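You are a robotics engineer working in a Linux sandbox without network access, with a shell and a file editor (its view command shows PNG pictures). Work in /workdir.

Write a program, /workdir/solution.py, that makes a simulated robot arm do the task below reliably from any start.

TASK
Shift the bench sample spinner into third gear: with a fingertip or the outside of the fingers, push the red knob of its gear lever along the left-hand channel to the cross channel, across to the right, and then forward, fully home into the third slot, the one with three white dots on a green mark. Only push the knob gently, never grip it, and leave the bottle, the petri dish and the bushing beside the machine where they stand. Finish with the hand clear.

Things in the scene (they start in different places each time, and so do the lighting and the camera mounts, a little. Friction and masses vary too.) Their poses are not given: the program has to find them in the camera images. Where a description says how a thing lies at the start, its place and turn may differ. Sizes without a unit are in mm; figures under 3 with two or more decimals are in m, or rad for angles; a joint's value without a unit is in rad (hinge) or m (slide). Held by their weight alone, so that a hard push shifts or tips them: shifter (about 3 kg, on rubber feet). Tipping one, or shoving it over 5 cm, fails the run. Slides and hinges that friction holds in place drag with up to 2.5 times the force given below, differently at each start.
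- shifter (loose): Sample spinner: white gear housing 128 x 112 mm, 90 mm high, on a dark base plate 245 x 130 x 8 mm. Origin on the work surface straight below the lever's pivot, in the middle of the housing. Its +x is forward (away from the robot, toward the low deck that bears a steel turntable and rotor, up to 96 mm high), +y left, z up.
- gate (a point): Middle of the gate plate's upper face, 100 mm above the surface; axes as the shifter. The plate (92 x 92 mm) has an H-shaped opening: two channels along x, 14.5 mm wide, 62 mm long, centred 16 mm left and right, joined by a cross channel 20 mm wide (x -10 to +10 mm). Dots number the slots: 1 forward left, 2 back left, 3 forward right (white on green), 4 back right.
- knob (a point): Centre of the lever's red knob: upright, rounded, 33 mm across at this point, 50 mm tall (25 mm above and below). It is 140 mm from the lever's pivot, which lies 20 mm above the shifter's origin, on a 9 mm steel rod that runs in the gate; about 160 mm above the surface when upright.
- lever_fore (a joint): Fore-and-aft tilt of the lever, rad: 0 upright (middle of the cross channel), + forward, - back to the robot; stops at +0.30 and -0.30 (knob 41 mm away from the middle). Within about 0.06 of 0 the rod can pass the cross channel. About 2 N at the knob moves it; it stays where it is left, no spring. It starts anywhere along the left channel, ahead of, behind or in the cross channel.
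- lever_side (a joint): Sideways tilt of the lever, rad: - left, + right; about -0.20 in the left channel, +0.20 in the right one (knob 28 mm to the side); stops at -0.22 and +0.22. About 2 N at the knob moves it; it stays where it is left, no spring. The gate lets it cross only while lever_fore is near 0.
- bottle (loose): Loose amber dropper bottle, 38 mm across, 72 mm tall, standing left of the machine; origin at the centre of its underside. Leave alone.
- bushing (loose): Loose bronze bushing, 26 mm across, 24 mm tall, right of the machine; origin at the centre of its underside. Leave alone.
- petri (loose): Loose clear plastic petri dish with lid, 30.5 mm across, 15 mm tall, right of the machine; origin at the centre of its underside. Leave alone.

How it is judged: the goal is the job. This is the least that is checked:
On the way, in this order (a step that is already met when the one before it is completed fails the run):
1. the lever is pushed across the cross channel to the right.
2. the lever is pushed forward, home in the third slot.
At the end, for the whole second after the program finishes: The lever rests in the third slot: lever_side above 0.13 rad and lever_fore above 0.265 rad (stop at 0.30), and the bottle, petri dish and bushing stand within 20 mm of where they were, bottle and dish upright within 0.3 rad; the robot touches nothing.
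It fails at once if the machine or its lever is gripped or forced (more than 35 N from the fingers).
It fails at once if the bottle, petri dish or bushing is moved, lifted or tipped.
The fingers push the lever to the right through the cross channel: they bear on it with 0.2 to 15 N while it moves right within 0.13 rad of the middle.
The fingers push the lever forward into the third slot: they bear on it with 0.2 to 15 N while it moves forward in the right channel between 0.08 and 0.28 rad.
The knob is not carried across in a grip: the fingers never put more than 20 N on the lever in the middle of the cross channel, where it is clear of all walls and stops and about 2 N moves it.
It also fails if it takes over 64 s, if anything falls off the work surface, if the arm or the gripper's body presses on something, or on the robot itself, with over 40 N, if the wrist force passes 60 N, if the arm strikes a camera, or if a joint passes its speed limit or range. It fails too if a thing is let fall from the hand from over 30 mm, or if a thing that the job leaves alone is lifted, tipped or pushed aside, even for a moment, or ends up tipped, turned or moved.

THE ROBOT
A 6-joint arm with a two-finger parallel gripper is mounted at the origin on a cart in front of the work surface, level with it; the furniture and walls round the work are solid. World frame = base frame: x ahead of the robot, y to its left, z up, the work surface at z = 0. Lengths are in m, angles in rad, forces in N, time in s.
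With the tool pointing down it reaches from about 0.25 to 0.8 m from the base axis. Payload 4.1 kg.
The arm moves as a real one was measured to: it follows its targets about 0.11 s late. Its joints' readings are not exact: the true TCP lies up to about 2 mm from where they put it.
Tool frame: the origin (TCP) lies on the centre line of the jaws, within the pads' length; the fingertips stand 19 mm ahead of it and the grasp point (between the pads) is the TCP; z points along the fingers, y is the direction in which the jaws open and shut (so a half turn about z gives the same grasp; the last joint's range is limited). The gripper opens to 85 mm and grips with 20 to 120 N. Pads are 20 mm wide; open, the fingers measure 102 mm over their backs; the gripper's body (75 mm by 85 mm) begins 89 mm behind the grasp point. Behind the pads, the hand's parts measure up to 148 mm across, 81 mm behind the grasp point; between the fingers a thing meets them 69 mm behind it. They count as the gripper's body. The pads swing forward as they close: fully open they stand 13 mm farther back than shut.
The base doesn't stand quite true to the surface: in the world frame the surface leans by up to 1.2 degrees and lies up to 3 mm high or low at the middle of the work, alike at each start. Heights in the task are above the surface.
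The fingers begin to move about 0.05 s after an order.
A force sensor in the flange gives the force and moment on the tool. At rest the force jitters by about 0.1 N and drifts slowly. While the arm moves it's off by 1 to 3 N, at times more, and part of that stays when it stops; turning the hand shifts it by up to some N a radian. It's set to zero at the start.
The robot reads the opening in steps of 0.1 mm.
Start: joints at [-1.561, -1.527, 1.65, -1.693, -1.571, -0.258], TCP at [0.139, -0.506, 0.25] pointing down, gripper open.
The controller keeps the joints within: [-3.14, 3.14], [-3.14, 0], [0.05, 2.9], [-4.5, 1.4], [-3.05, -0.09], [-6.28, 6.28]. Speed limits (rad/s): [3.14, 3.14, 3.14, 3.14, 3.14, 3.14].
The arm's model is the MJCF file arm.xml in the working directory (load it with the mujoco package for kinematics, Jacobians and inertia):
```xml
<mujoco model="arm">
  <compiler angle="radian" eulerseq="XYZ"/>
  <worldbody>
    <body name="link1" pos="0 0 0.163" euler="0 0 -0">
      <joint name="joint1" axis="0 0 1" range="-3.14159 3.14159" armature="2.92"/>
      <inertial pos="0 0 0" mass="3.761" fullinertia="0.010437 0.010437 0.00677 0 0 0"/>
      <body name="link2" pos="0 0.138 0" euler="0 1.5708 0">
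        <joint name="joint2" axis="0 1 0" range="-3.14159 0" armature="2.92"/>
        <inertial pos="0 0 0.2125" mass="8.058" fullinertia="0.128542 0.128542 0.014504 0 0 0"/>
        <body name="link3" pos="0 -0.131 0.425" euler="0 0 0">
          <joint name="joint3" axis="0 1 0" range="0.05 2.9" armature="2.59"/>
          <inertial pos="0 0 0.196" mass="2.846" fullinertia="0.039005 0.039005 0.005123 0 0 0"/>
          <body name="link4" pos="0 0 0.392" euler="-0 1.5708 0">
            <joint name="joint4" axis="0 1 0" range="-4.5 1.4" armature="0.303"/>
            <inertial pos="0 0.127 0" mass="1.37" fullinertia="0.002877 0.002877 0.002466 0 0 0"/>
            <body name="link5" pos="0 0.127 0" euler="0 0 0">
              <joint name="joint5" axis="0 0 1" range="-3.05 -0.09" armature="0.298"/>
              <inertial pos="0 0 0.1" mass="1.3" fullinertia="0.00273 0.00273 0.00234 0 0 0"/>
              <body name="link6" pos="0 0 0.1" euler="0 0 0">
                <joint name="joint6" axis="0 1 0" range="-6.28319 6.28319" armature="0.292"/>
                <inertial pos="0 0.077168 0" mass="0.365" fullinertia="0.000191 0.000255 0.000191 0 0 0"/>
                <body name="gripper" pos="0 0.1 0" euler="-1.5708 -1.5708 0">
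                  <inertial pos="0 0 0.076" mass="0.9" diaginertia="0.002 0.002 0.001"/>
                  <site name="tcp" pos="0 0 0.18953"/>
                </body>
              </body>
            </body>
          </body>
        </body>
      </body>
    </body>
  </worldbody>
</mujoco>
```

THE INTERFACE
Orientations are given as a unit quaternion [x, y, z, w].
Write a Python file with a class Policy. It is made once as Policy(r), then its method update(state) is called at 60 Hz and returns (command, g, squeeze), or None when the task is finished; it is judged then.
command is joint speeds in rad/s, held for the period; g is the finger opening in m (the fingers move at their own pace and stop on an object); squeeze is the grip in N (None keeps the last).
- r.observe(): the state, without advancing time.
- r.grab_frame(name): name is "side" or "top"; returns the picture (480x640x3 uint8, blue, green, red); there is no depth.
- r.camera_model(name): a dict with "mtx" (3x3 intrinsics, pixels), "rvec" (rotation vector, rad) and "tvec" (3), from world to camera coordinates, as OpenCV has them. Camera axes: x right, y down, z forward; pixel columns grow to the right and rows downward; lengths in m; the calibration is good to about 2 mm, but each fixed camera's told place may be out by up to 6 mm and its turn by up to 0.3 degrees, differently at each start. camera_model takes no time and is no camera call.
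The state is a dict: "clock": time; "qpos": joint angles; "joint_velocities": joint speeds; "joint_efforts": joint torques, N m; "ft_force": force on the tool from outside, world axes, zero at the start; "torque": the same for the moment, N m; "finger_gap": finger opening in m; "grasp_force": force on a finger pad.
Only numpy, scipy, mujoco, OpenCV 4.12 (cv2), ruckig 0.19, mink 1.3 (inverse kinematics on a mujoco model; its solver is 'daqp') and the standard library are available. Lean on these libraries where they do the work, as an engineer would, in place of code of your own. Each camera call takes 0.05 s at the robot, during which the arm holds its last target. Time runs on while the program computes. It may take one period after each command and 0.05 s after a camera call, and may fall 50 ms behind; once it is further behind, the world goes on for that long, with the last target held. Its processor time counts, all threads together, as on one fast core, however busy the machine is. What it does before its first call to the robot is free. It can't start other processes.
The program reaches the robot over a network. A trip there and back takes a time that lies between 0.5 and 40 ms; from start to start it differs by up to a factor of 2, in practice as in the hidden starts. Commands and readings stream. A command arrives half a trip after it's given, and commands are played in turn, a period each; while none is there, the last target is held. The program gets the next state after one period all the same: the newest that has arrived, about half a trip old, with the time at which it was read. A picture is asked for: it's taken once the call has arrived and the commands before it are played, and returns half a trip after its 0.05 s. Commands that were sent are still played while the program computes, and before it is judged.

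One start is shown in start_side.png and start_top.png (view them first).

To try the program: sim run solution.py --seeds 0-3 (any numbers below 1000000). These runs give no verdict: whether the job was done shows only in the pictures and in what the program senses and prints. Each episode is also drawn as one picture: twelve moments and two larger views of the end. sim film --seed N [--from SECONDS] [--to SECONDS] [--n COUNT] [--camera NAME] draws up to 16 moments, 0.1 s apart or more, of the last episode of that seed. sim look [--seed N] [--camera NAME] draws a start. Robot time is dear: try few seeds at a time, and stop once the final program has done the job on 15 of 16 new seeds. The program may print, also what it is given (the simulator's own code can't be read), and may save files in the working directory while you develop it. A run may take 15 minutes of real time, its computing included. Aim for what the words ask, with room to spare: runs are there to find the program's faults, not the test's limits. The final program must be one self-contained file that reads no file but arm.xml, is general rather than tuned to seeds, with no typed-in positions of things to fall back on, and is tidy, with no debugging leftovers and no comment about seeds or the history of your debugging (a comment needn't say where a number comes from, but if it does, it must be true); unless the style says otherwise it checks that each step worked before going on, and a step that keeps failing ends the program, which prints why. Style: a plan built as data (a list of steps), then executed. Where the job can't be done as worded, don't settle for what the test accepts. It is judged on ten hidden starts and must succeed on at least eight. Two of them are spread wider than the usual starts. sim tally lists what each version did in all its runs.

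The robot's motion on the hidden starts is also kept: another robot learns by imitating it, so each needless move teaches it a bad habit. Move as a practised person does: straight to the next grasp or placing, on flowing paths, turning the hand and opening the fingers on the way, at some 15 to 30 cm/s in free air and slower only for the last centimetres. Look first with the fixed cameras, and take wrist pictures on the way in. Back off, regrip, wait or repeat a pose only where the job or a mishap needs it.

View /workdir/start_side.png

View /workdir/start_top.png

```bash
cd /workdir; ls -la; sim --help; sim run --help; sim look --help; sim film --help; nproc; python -V
```

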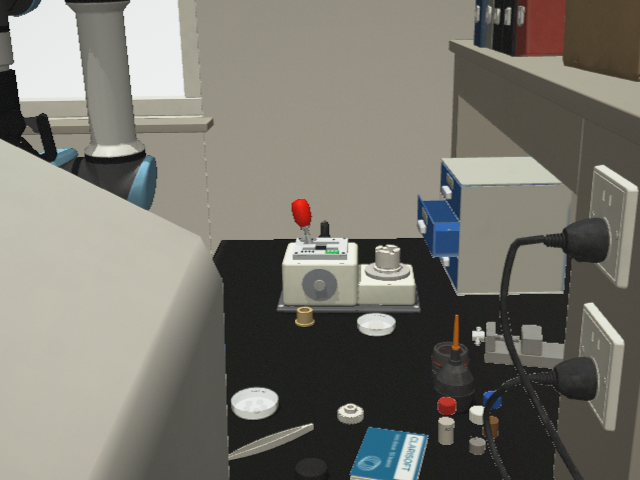

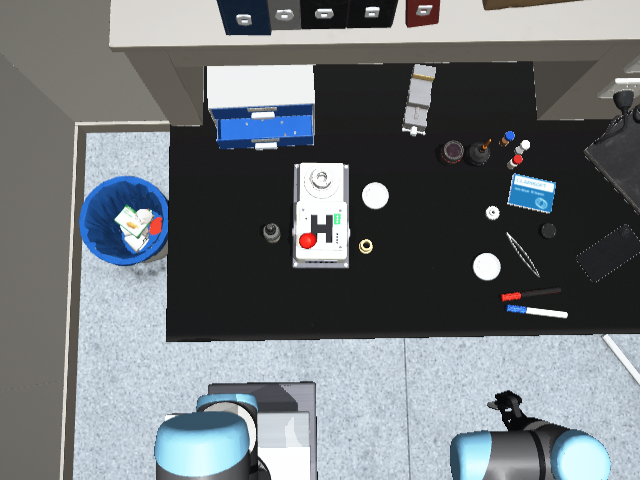

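```text
total 792
drwxr-xr-x  3 agent agent   4096 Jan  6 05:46 .
drwxr-xr-x 23 root  root    4096 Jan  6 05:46 ..
-rw-r--r--  1 agent agent   1909 Jan  1  1970 arm.xml
drwxr-xr-x  2 agent agent   4096 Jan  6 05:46 pics
-rw-r--r--  1 agent agent 392383 Jan  1  1970 start_side.png
-rw-r--r--  1 agent agent 398699 Jan  1  1970 start_top.png
usage: sim [-h] {run,look,film,tally} ...

positional arguments:
  {run,look,film,tally}

options:
  -h, --help            show this help message and exit
usage: sim run [-h] [--seeds SEEDS] [--film] program

positional arguments:
  program

options:
  -h, --help     show this help message and exit
  --seeds SEEDS
  --film
usage: sim look [-h] [--seed SEED] [--camera CAMERA]

options:
  -h, --help       show this help message and exit
  --seed SEED
  --camera CAMERA
usage: sim film [-h] [--seed SEED] [--from START] [--to STOP] [--n N]
                [--camera CAMERA]

options:
  -h, --help       show this help message and exit
  --seed SEED
  --from START
  --to STOP
  --n N
  --camera CAMERA
4
Python 3.13.15
```

```bash
cd /workdir; for s in 1 2 3; do sim look --seed $s; done; ls pics; sim tally; cat arm.xml | head -3
```

```text
picture: /workdir/pics/look_1.png
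picture: /workdir/pics/look_2.png
picture: /workdir/pics/look_3.png
look_1.png
look_2.png
look_3.png
no runs yet
<mujoco model="arm">
  <compiler angle="radian" eulerseq="XYZ"/>
  <worldbody>
```

View /workdir/pics/look_1.png

View /workdir/pics/look_2.png

View /workdir/pics/look_3.png

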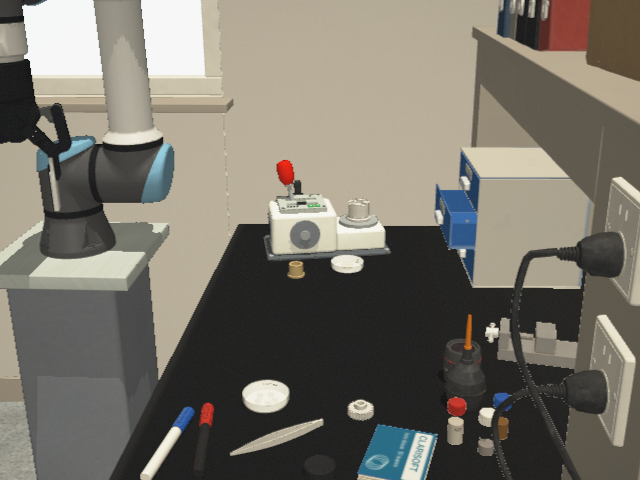

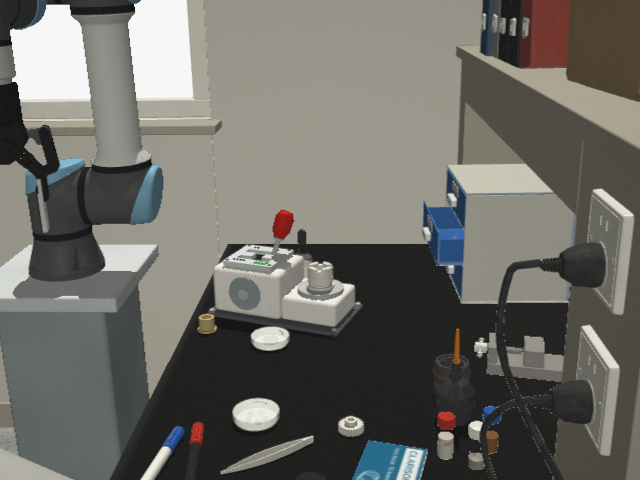

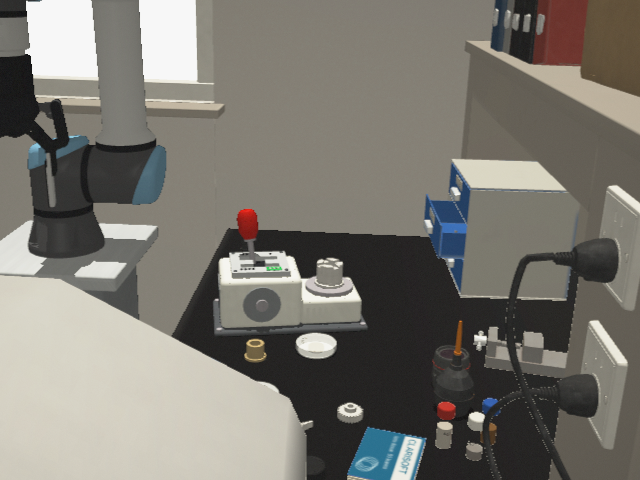

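```bash
cd /workdir; mkdir -p data; cat > cap.py <<'E'
import numpy as np, cv2, pickle, time, os
class Policy:
    def __init__(s, r):
        s.r=r
        d={n:(r.grab_frame(n), r.camera_model(n)) for n in ('side','top')}
        d['state']=r.observe()
        k=len([f for f in os.listdir('data') if f.startswith('cap')])
        pickle.dump(d,open(f'data/cap{k:02d}.pkl','wb'))
        print(k,d['side'][1],d['top'][1],d['state'])
    def update(s,st): return None
E
sim run cap.py --seeds 0-1; ls data pics
```

```text
seed 0: ran (1.42 s)
  peaks (forces smoothed over 0.04 s; joint_speed as a share of its limit): {'wrist_N': 0.02, 'joint_speed': 0.0}
  printed:
    1 {'mtx': array([[752.41712038,   0.        , 312.90744037],
           [  0.        , 752.41712038, 233.4014677 ],
           [  0.        ,   0.        ,   1.        ]]), 'rvec': array([ 1.8784763 ,  0.02632101, -0.06383041]), 'tvec': array([-0.49227229,  0.06668273,  1.55211514])} {'mtx': array([[624.57320709,   0.        , 313.49874778],
           [  0.        , 624.57320709, 242.69061762],
           [  0.        ,   0.        ,   1.        ]]), 'rvec': array([ 2.14882918, -2.14301463,  0.15795098]), 'tvec': array([-0.16457557,  0.53635811,  1.355171  ])} {'clock': 0.1167, 'qpos': array([-1.561104, -1.527096,  1.649604, -1.6932  , -1.5708  , -0.258096]), 'joint_velocities': array([ 1.45849159e-03,  8.13090472e-04, -4.85577024e-04,  6.96281908e-04,
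            7.37291313e-04,  4.78708225e-05]), 'joint_efforts': array([ 2.06961983e-01, -2.48360073e+01, -2.29941073e+01, -2.52172962e+00,
            1.77074559e-02,  3.61675705e-02]), 'ft_force': array([ 0.22861262,  0.03503994, -0.0657372 ]), 'torque': array([-0.00151271, -0.00628194,  0.00742977]), 'grasp_force': 0.0, 'finger_gap': 0.085359}
seed 1: ran (1.42 s)
  peaks (forces smoothed over 0.04 s; joint_speed as a share of its limit): {'wrist_N': 0.02, 'joint_speed': 0.0}
  printed:
    0 {'mtx': array([[752.41712038,   0.        , 312.90744037],
           [  0.        , 752.41712038, 233.4014677 ],
           [  0.        ,   0.        ,   1.        ]]), 'rvec': array([ 1.9115353 ,  0.05063382, -0.06474224]), 'tvec': array([-0.49126289,  0.02986938,  1.56359842])} {'mtx': array([[624.57320709,   0.        , 313.49874778],
           [  0.        , 624.57320709, 242.69061762],
           [  0.        ,   0.        ,   1.        ]]), 'rvec': array([ 2.14017009, -2.1810678 ,  0.13625532]), 'tvec': array([-0.17108394,  0.5057887 ,  1.362657  ])} {'clock': 0.1167, 'qpos': array([-1.561104, -1.527096,  1.649604, -1.6932  , -1.5708  , -0.258096]), 'joint_velocities': array([ 3.44224925e-04,  7.26715830e-05,  2.18534214e-04, -9.86861272e-04,
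           -1.37320238e-03,  1.90914848e-03]), 'joint_efforts': array([ 2.14122442e-01, -2.47946237e+01, -2.29496367e+01, -2.51267052e+00,
            2.15537653e-02,  4.26306685e-02]), 'ft_force': array([ 0.3533382 , -0.01896196, -0.13672334]), 'torque': array([0.0001764 , 0.00334035, 0.00083449]), 'grasp_force': 0.0, 'finger_gap': 0.085359}
2 run
data:
cap00.pkl
cap01.pkl

pics:
look_1.png
look_2.png
look_3.png
```

```bash
cd /workdir; mv data/cap01.pkl data/s0.pkl; mv data/cap00.pkl data/s1.pkl; cat > cap.py <<'E'
import numpy as np, pickle
class Policy:
    def __init__(s, r):
        d={n:(r.grab_frame(n), r.camera_model(n)) for n in ('side','top')}
        k=int(abs(d['top'][1]['tvec'][0])*1e7)
        pickle.dump(d,open(f'data/k{k}.pkl','wb'))
        print('KEY',k)
    def update(s,st): return None
E
sim run cap.py --seeds 2-11 > out.txt; python - <<'E'
import re,os
t=open('out.txt').read()
for s,k in re.findall(r'seed (\d+):.*?KEY (\d+)',t,re.S): os.rename(f'data/k{k}.pkl',f'data/s{s}.pkl')
import pickle,cv2,numpy as np
tops=[];sides=[]
for s in range(12):
    d=pickle.load(open(f'data/s{s}.pkl','rb'))
    for n in('side','top'):
        m=d[n][1];R=cv2.Rodrigues(m['rvec'])[0];print(s,n,(-R.T@m['tvec']).round(3),R[2].round(3))
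    tops.append(d['top'][0][80:380,130:530]);sides.append(d['side'][0][120:420,130:530])
g=lambda a:np.vstack([np.hstack(a[i:i+4]) for i in(0,4,8)])
cv2.imwrite('pics/tops.png',g(tops));cv2.imwrite('pics/sides.png',g(sides))
E
```

View /workdir/pics/tops.png

View /workdir/pics/sides.png

```text
0 side [ 0.582 -1.432  0.518] [-0.058  0.951 -0.303]
0 top [ 0.334 -0.162  1.419] [ 0.146 -0.001 -0.989]
1 side [ 0.6   -1.427  0.541] [-0.07   0.94  -0.334]
1 top [ 0.333 -0.173  1.414] [ 0.121 -0.006 -0.993]
2 side [ 0.605 -1.432  0.536] [-0.061  0.951 -0.302]
2 top [ 0.32  -0.18   1.443] [ 0.141  0.004 -0.99 ]
3 side [ 0.581 -1.434  0.533] [-0.045  0.946 -0.322]
3 top [ 0.335 -0.181  1.438] [ 0.128  0.004 -0.992]
4 side [ 0.589 -1.425  0.542] [-0.052  0.948 -0.315]
4 top [ 0.336 -0.175  1.411] [ 0.147 -0.008 -0.989]
5 side [ 0.61  -1.437  0.527] [-0.079  0.949 -0.305]
5 top [ 0.31  -0.175  1.441] [ 0.153 -0.003 -0.988]
6 side [ 0.585 -1.437  0.542] [-0.052  0.946 -0.319]
6 top [ 0.318 -0.193  1.442] [ 0.138  0.006 -0.99 ]
7 side [ 0.583 -1.451  0.512] [-0.059  0.954 -0.293]
7 top [ 0.335 -0.164  1.411] [ 0.129 -0.026 -0.991]
8 side [ 0.61  -1.423  0.535] [-0.058  0.942 -0.329]
8 top [ 0.309 -0.168  1.433] [ 0.157 -0.014 -0.988]
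9 side [ 0.601 -1.451  0.525] [-0.059  0.951 -0.303]
9 top [ 0.308 -0.179  1.439] [ 0.156  0.014 -0.988]
10 side [ 0.596 -1.411  0.518] [-0.071  0.952 -0.298]
10 top [ 0.323 -0.178  1.445] [ 0.139 -0.013 -0.99 ]
11 side [ 0.587 -1.434  0.523] [-0.059  0.955 -0.291]
11 top [ 0.311 -0.176  1.413] [ 0.163  0.002 -0.987]
```

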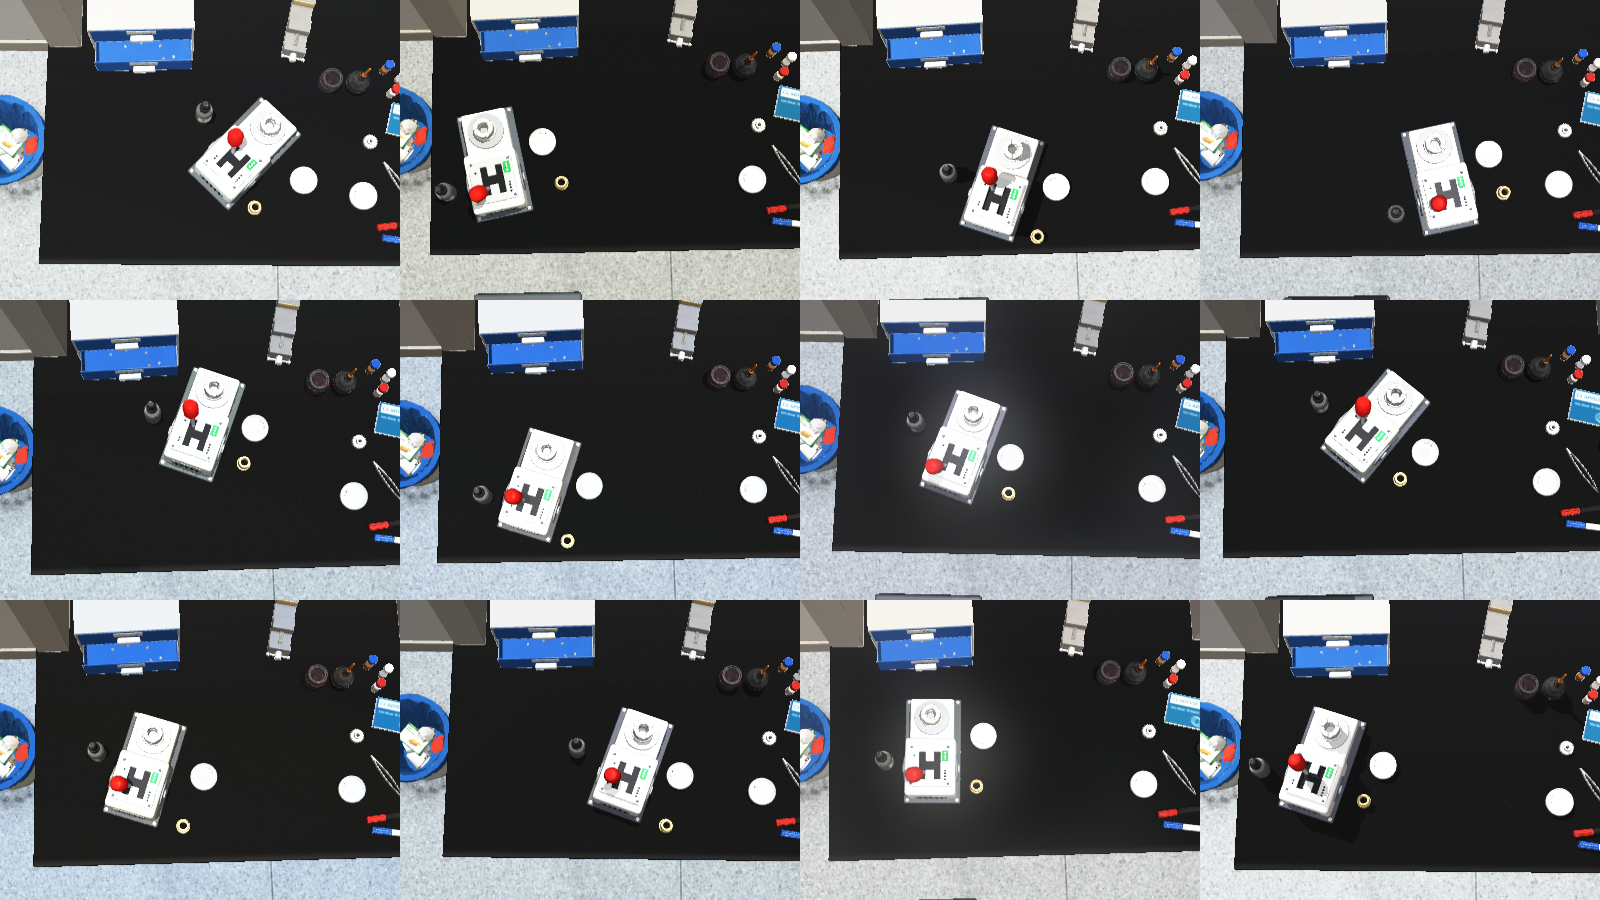

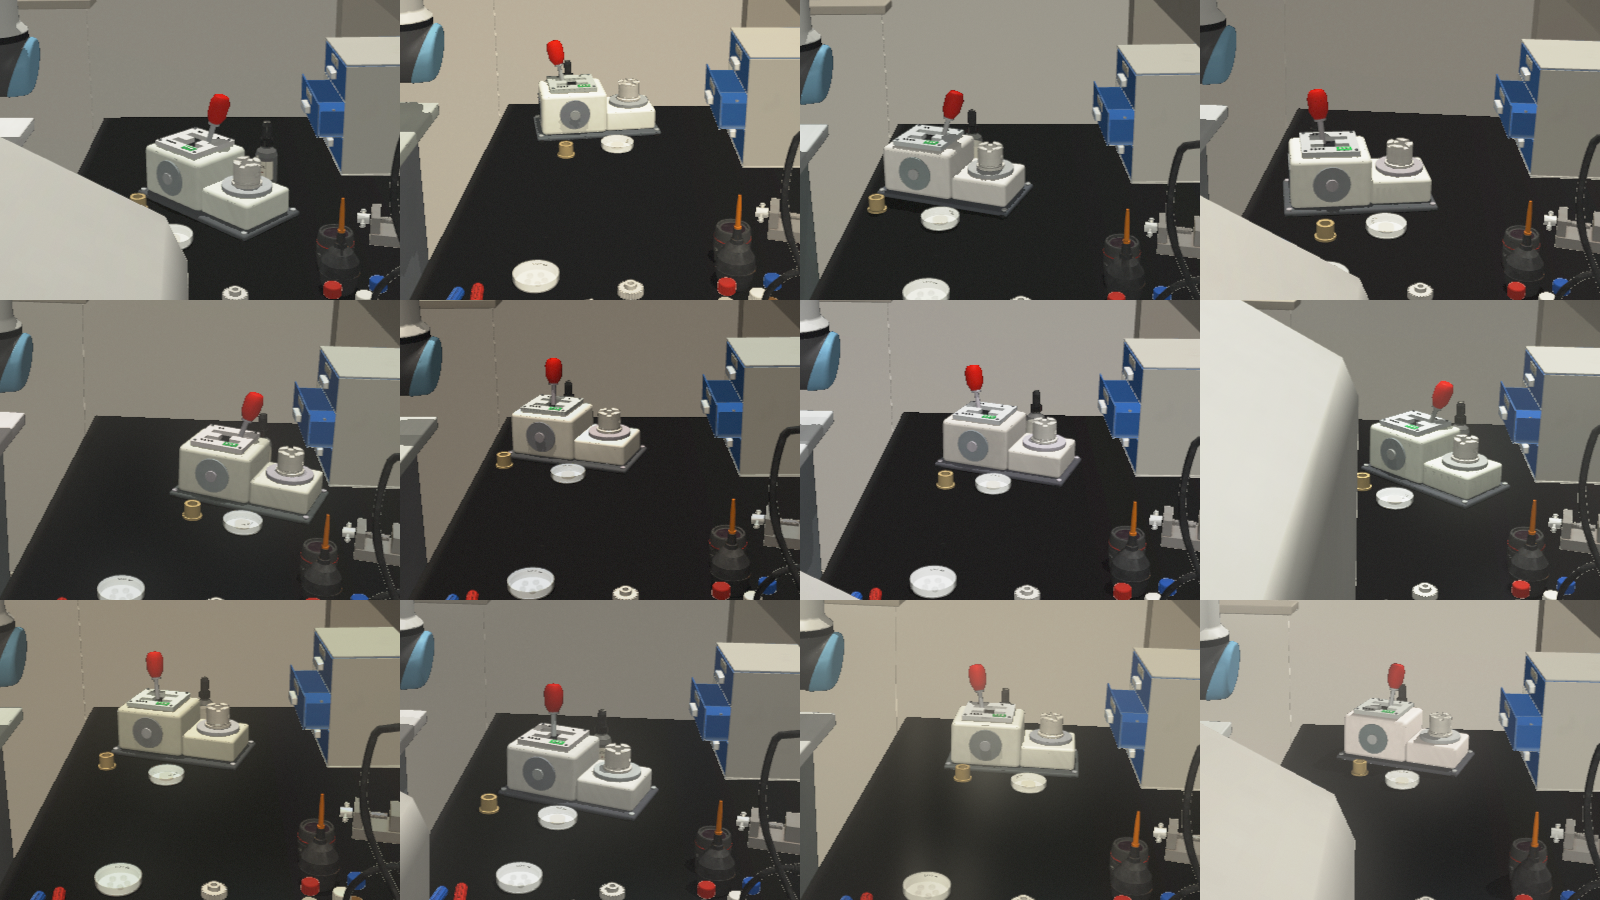

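```bash
cd /workdir; cat > zoom.py <<'E'
import pickle,cv2,numpy as np
T=[]
for s in range(12):
    d=pickle.load(open(f'data/s{s}.pkl','rb'))
    im=d['top'][0].astype(int); b,g,r=im[...,0],im[...,1],im[...,2]
    m=((g-r>40)&(g-b>20)).astype(np.uint8)
    n,l,st,c=cv2.connectedComponentsWithStats(m)
    k=1+st[1:,4].argmax(); x,y=c[k].astype(int)
    T.append(cv2.resize(d['top'][0][y-45:y+55,x-60:x+40],None,fx=4.5,fy=4.5,interpolation=cv2.INTER_NEAREST))
g=lambda a:np.vstack([np.hstack(a[i:i+4]) for i in(0,4,8)])
cv2.imwrite('pics/z.png',g(T))
E
python zoom.py
```

View /workdir/pics/z.png

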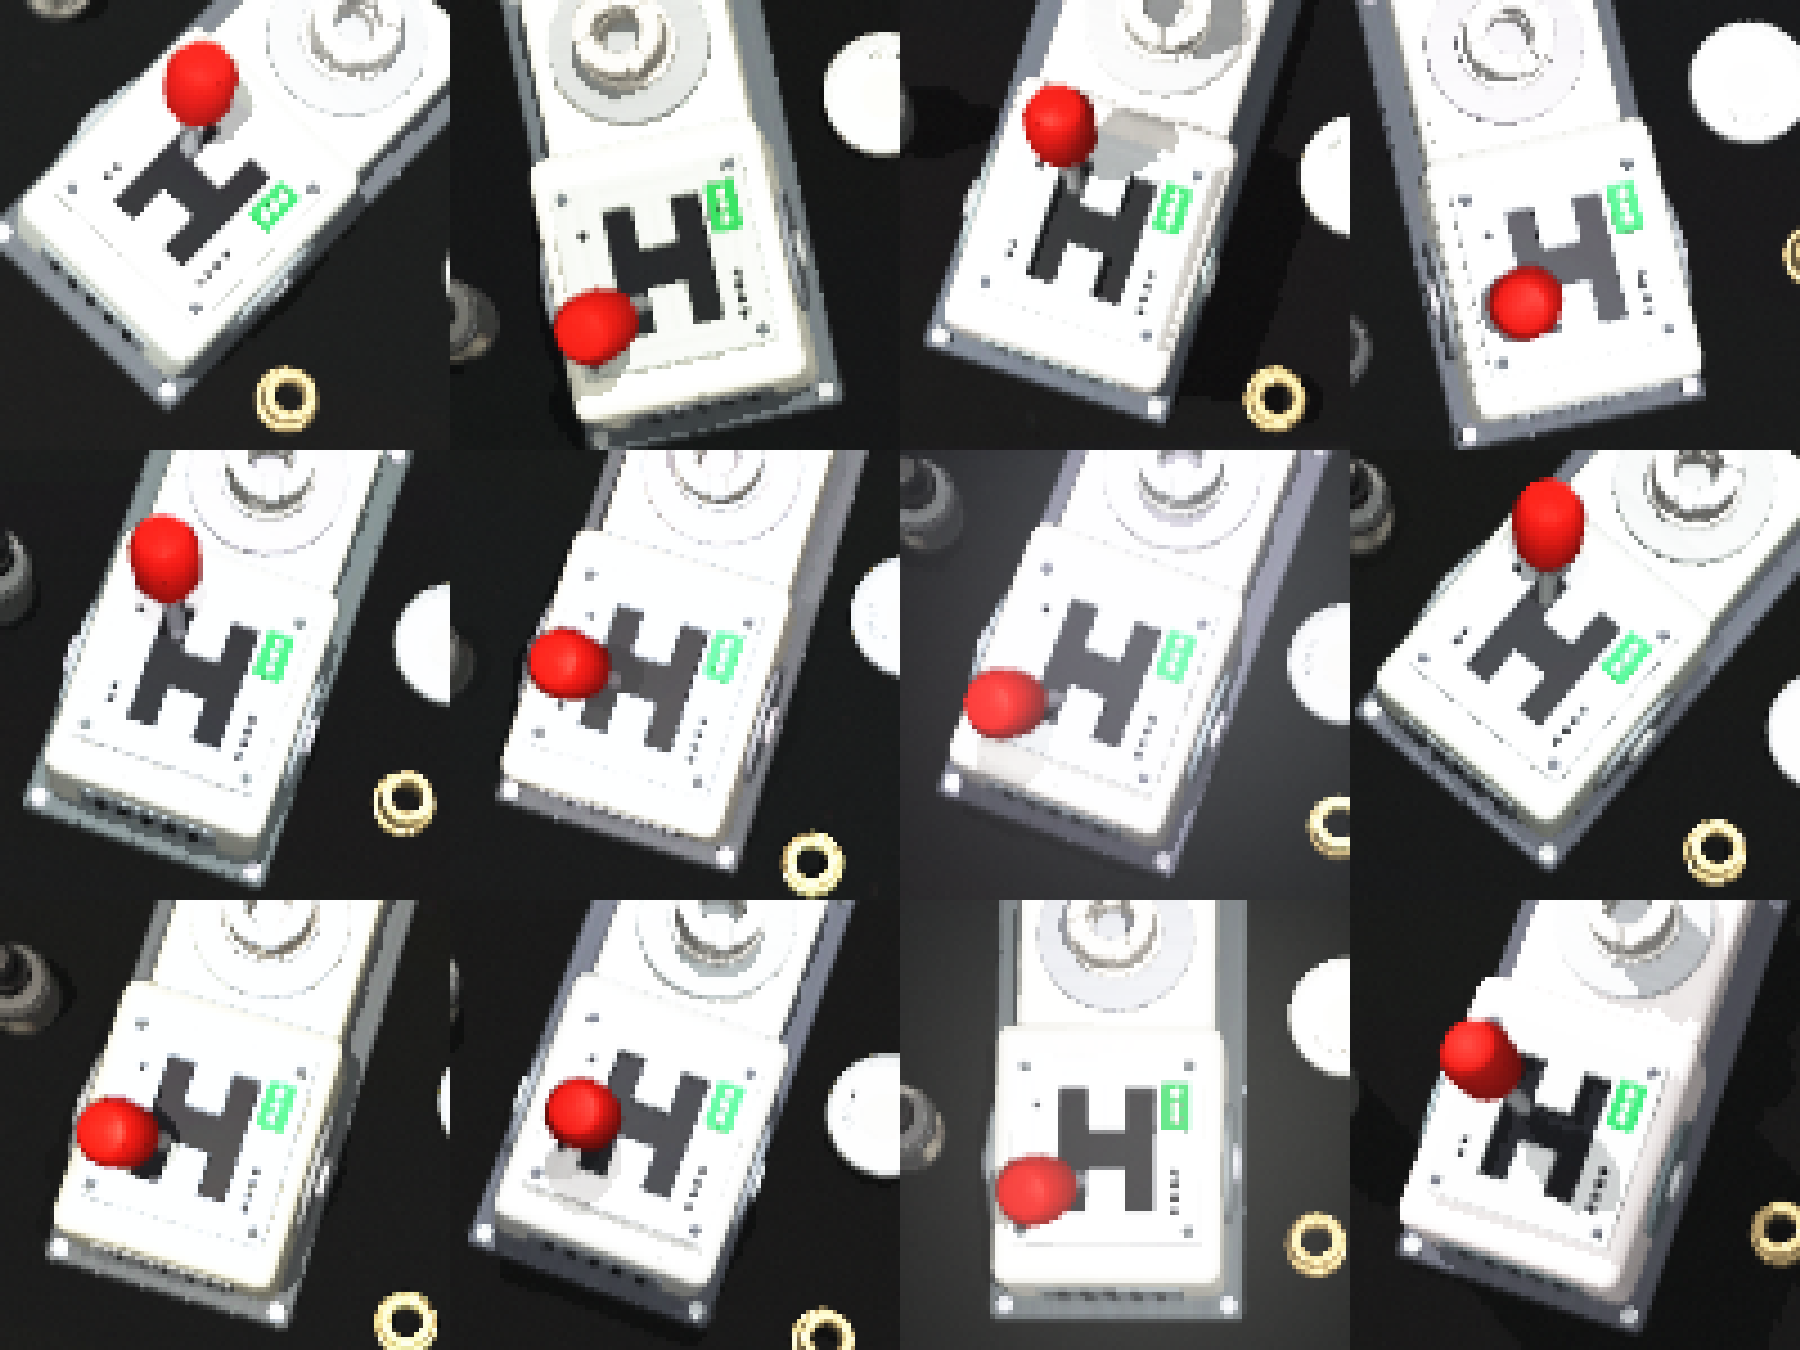

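```bash
cd /workdir; cat > percept.py <<'E'
import pickle,cv2,numpy as np,time
from scipy.optimize import least_squares
from scipy.ndimage import map_coordinates
from scipy.special import expit
class Camera:
    def __init__(s,m):
        s.K=np.array(m['mtx']);s.R=cv2.Rodrigues(np.array(m['rvec'],float))[0];s.t=np.array(m['tvec'],float).ravel();s.c=-s.R.T@s.t
    def project(s,P):
        p=(np.asarray(P)@s.R.T+s.t)@s.K.T;return p[...,:2]/p[...,2:]
    def ray(s,uv):
        uv=np.asarray(uv,float);d=np.concatenate([uv,np.ones(uv.shape[:-1]+(1,))],-1)@np.linalg.inv(s.K).T@s.R
        return d/np.linalg.norm(d,axis=-1,keepdims=True)
    def at(s,uv,z):
        d=s.ray(uv);return s.c+d*((z-s.c[2])/d[...,2:])
def rot(a): return np.array([[np.cos(a),-np.sin(a)],[np.sin(a),np.cos(a)]])
def box(p,cx,cy,hx,hy): return np.maximum(abs(p[:,0]-cx)-hx,abs(p[:,1]-cy)-hy)
def Hd(p): return np.minimum.reduce([box(p,0,.016,.031,.00725),box(p,0,-.016,.031,.00725),box(p,0,0,.01,.016)])
def red(im):
    b,g,r=cv2.split(im.astype(np.float32));return (r-np.maximum(g,b)>0.35*r)&(r>50)
def fit(im,cam):
    b,g,r=cv2.split(im.astype(np.float32))
    gm=((g-np.maximum(r,b))>25).astype(np.uint8)
    n,l,st,c=cv2.connectedComponentsWithStats(cv2.morphologyEx(gm,cv2.MORPH_CLOSE,np.ones((3,3))))
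    k=1+st[1:,4].argmax();G=cam.at(c[k],.1)[:2]
    u,v=np.meshgrid(np.arange(-35,36)+int(c[k][0]),np.arange(-35,36)+int(c[k][1]));uv=np.c_[u.ravel(),v.ravel()]
    ok=~cv2.dilate(red(im).astype(np.uint8),np.ones((5,5))).astype(bool)[uv[:,1],uv[:,0]]
    uv=uv[ok];P=cam.at(uv,.1)[:,:2];I=g[uv[:,1],uv[:,0]]
    best=[]
    for a in np.radians(np.arange(-180,180,4)):
        o=G-rot(a)@[.02,-.032];p=(P-o)@rot(a);m=(abs(p)<.036).all(1);h=Hd(p[m])<0
        best.append((I[m][~h].mean()-I[m][h].mean(),*o,a))
    x=np.array(max(best)[1:])
    for it in range(2):
        d=Hd((P-x[:2])@rot(x[2]));m=d<.004;lo=np.median(I[d<-.002]);hi=np.median(I[m&(d>.002)])
        res=least_squares(lambda x:expit(Hd((P[m]-x[:2])@rot(x[2]))/.0007)-(I[m]-lo)/(hi-lo),x,x_scale=[.001,.001,.03],loss='soft_l1',f_scale=.3);x=res.x
    return x,G,np.sqrt(np.mean(res.fun**2)),st[k,4]
def blob(im,uv):
    n,l,st,c=cv2.connectedComponentsWithStats(red(im).astype(np.uint8))
    k=min([k for k in range(1,n) if st[k,4]>60],key=lambda k:np.linalg.norm(c[k]-uv));return c[k],st[k,4]
if __name__=='__main__':
  Z=[]
  for s in range(12):
    d=pickle.load(open(f'data/s{s}.pkl','rb'));cam=Camera(d['top'][1]);sc=Camera(d['side'][1])
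    t=time.time();x,G,e,ga=fit(d['top'][0],cam);t=time.time()-t
    piv=np.r_[x[:2],.02];uv,ar=blob(d['top'][0],cam.project(piv+[0,0,.14]))
    r=cam.ray(uv);w=cam.c-piv;bb=r@w;K=cam.c+r*(-bb-np.sqrt(bb*bb-w@w+.141**2))
    k=np.r_[(K-piv)[:2]@rot(x[2]),(K-piv)[2]]
    us,ars=blob(d['side'][0],sc.project(K));r=sc.ray(us);Ks=sc.c+r*(r@(K-sc.c))
    print(s,x.round(3),'G',((G-x[:2])@rot(x[2])*1e3).round(1),ga,'rms %.2f t %.2f'%(e,t),'fore %.3f side %.3f'%(np.arctan2(k[0],k[2]),-np.arcsin(k[1]/.141)),'side %.3f'%-np.arctan2(k[1],k[2]),ar,ars,((Ks-K)*1e3).round(1))
    u,v=us.astype(int);Z.append(cv2.resize(d['side'][0][v-22:v+28,u-20:u+20],None,fx=7,fy=7,interpolation=cv2.INTER_NEAREST))
  cv2.imwrite('pics/z.png',np.vstack([np.hstack(Z[:6]),np.hstack(Z[6:])]))
E
python percept.py
```

View /workdir/pics/z.png

```text
0 [ 0.533 -0.269 -0.779] G [ 21.1 -33.3] 62 rms 0.17 t 0.04 fore 0.205 side -0.203 side -0.207 250 535 [-4.8  0.   0.2]
1 [0.462 0.012 0.197] G [ 21.4 -33.3] 85 rms 0.11 t 0.04 fore -0.200 side -0.200 side -0.204 259 339 [ 7.6  0.1 -2.7]
2 [ 0.434 -0.2   -0.353] G [ 21.6 -33.5] 73 rms 0.13 t 0.03 fore 0.266 side -0.199 side -0.206 239 445 [-5.4  0.7  4.2]
3 [ 0.438 -0.313  0.211] G [ 20.7 -33.4] 72 rms 0.13 t 0.03 fore -0.114 side -0.205 side -0.207 220 549 [ 4.3 -0.  -1.9]
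4 [ 0.592 -0.215 -0.371] G [ 20.7 -33.1] 70 rms 0.14 t 0.03 fore 0.266 side -0.197 side -0.204 256 468 [ 3.3 -0.3 -0.5]
5 [ 0.441 -0.061 -0.319] G [ 20.8 -33.2] 71 rms 0.13 t 0.03 fore -0.058 side -0.201 side -0.201 232 370 [-4.2  1.2  6.7]
6 [ 0.512 -0.121 -0.33 ] G [ 21.3 -33.7] 66 rms 0.12 t 0.04 fore -0.251 side -0.208 side -0.215 222 378 [4.4 1.2 3.3]
7 [ 0.569 -0.153 -0.705] G [ 21.1 -33.6] 70 rms 0.13 t 0.03 fore 0.279 side -0.200 side -0.208 272 429 [-7.2  0.6  1.5]
8 [ 0.481 -0.083 -0.317] G [ 21.  -33.6] 70 rms 0.14 t 0.04 fore -0.134 side -0.201 side -0.203 233 368 [ 2.3 -0.1 -1. ]
9 [ 0.489 -0.251 -0.333] G [ 21. -34.] 67 rms 0.14 t 0.04 fore -0.098 side -0.199 side -0.200 220 462 [-12.4  -0.6   2.4]
10 [ 0.509 -0.078 -0.034] G [ 22.2 -32.9] 65 rms 0.13 t 0.03 fore -0.190 side -0.198 side -0.201 224 369 [-2.   1.7  7. ]
11 [ 0.495 -0.019 -0.304] G [ 21.6 -33.4] 74 rms 0.13 t 0.03 fore 0.107 side -0.205 side -0.206 256 340 [4.7 1.8 6.2]
```

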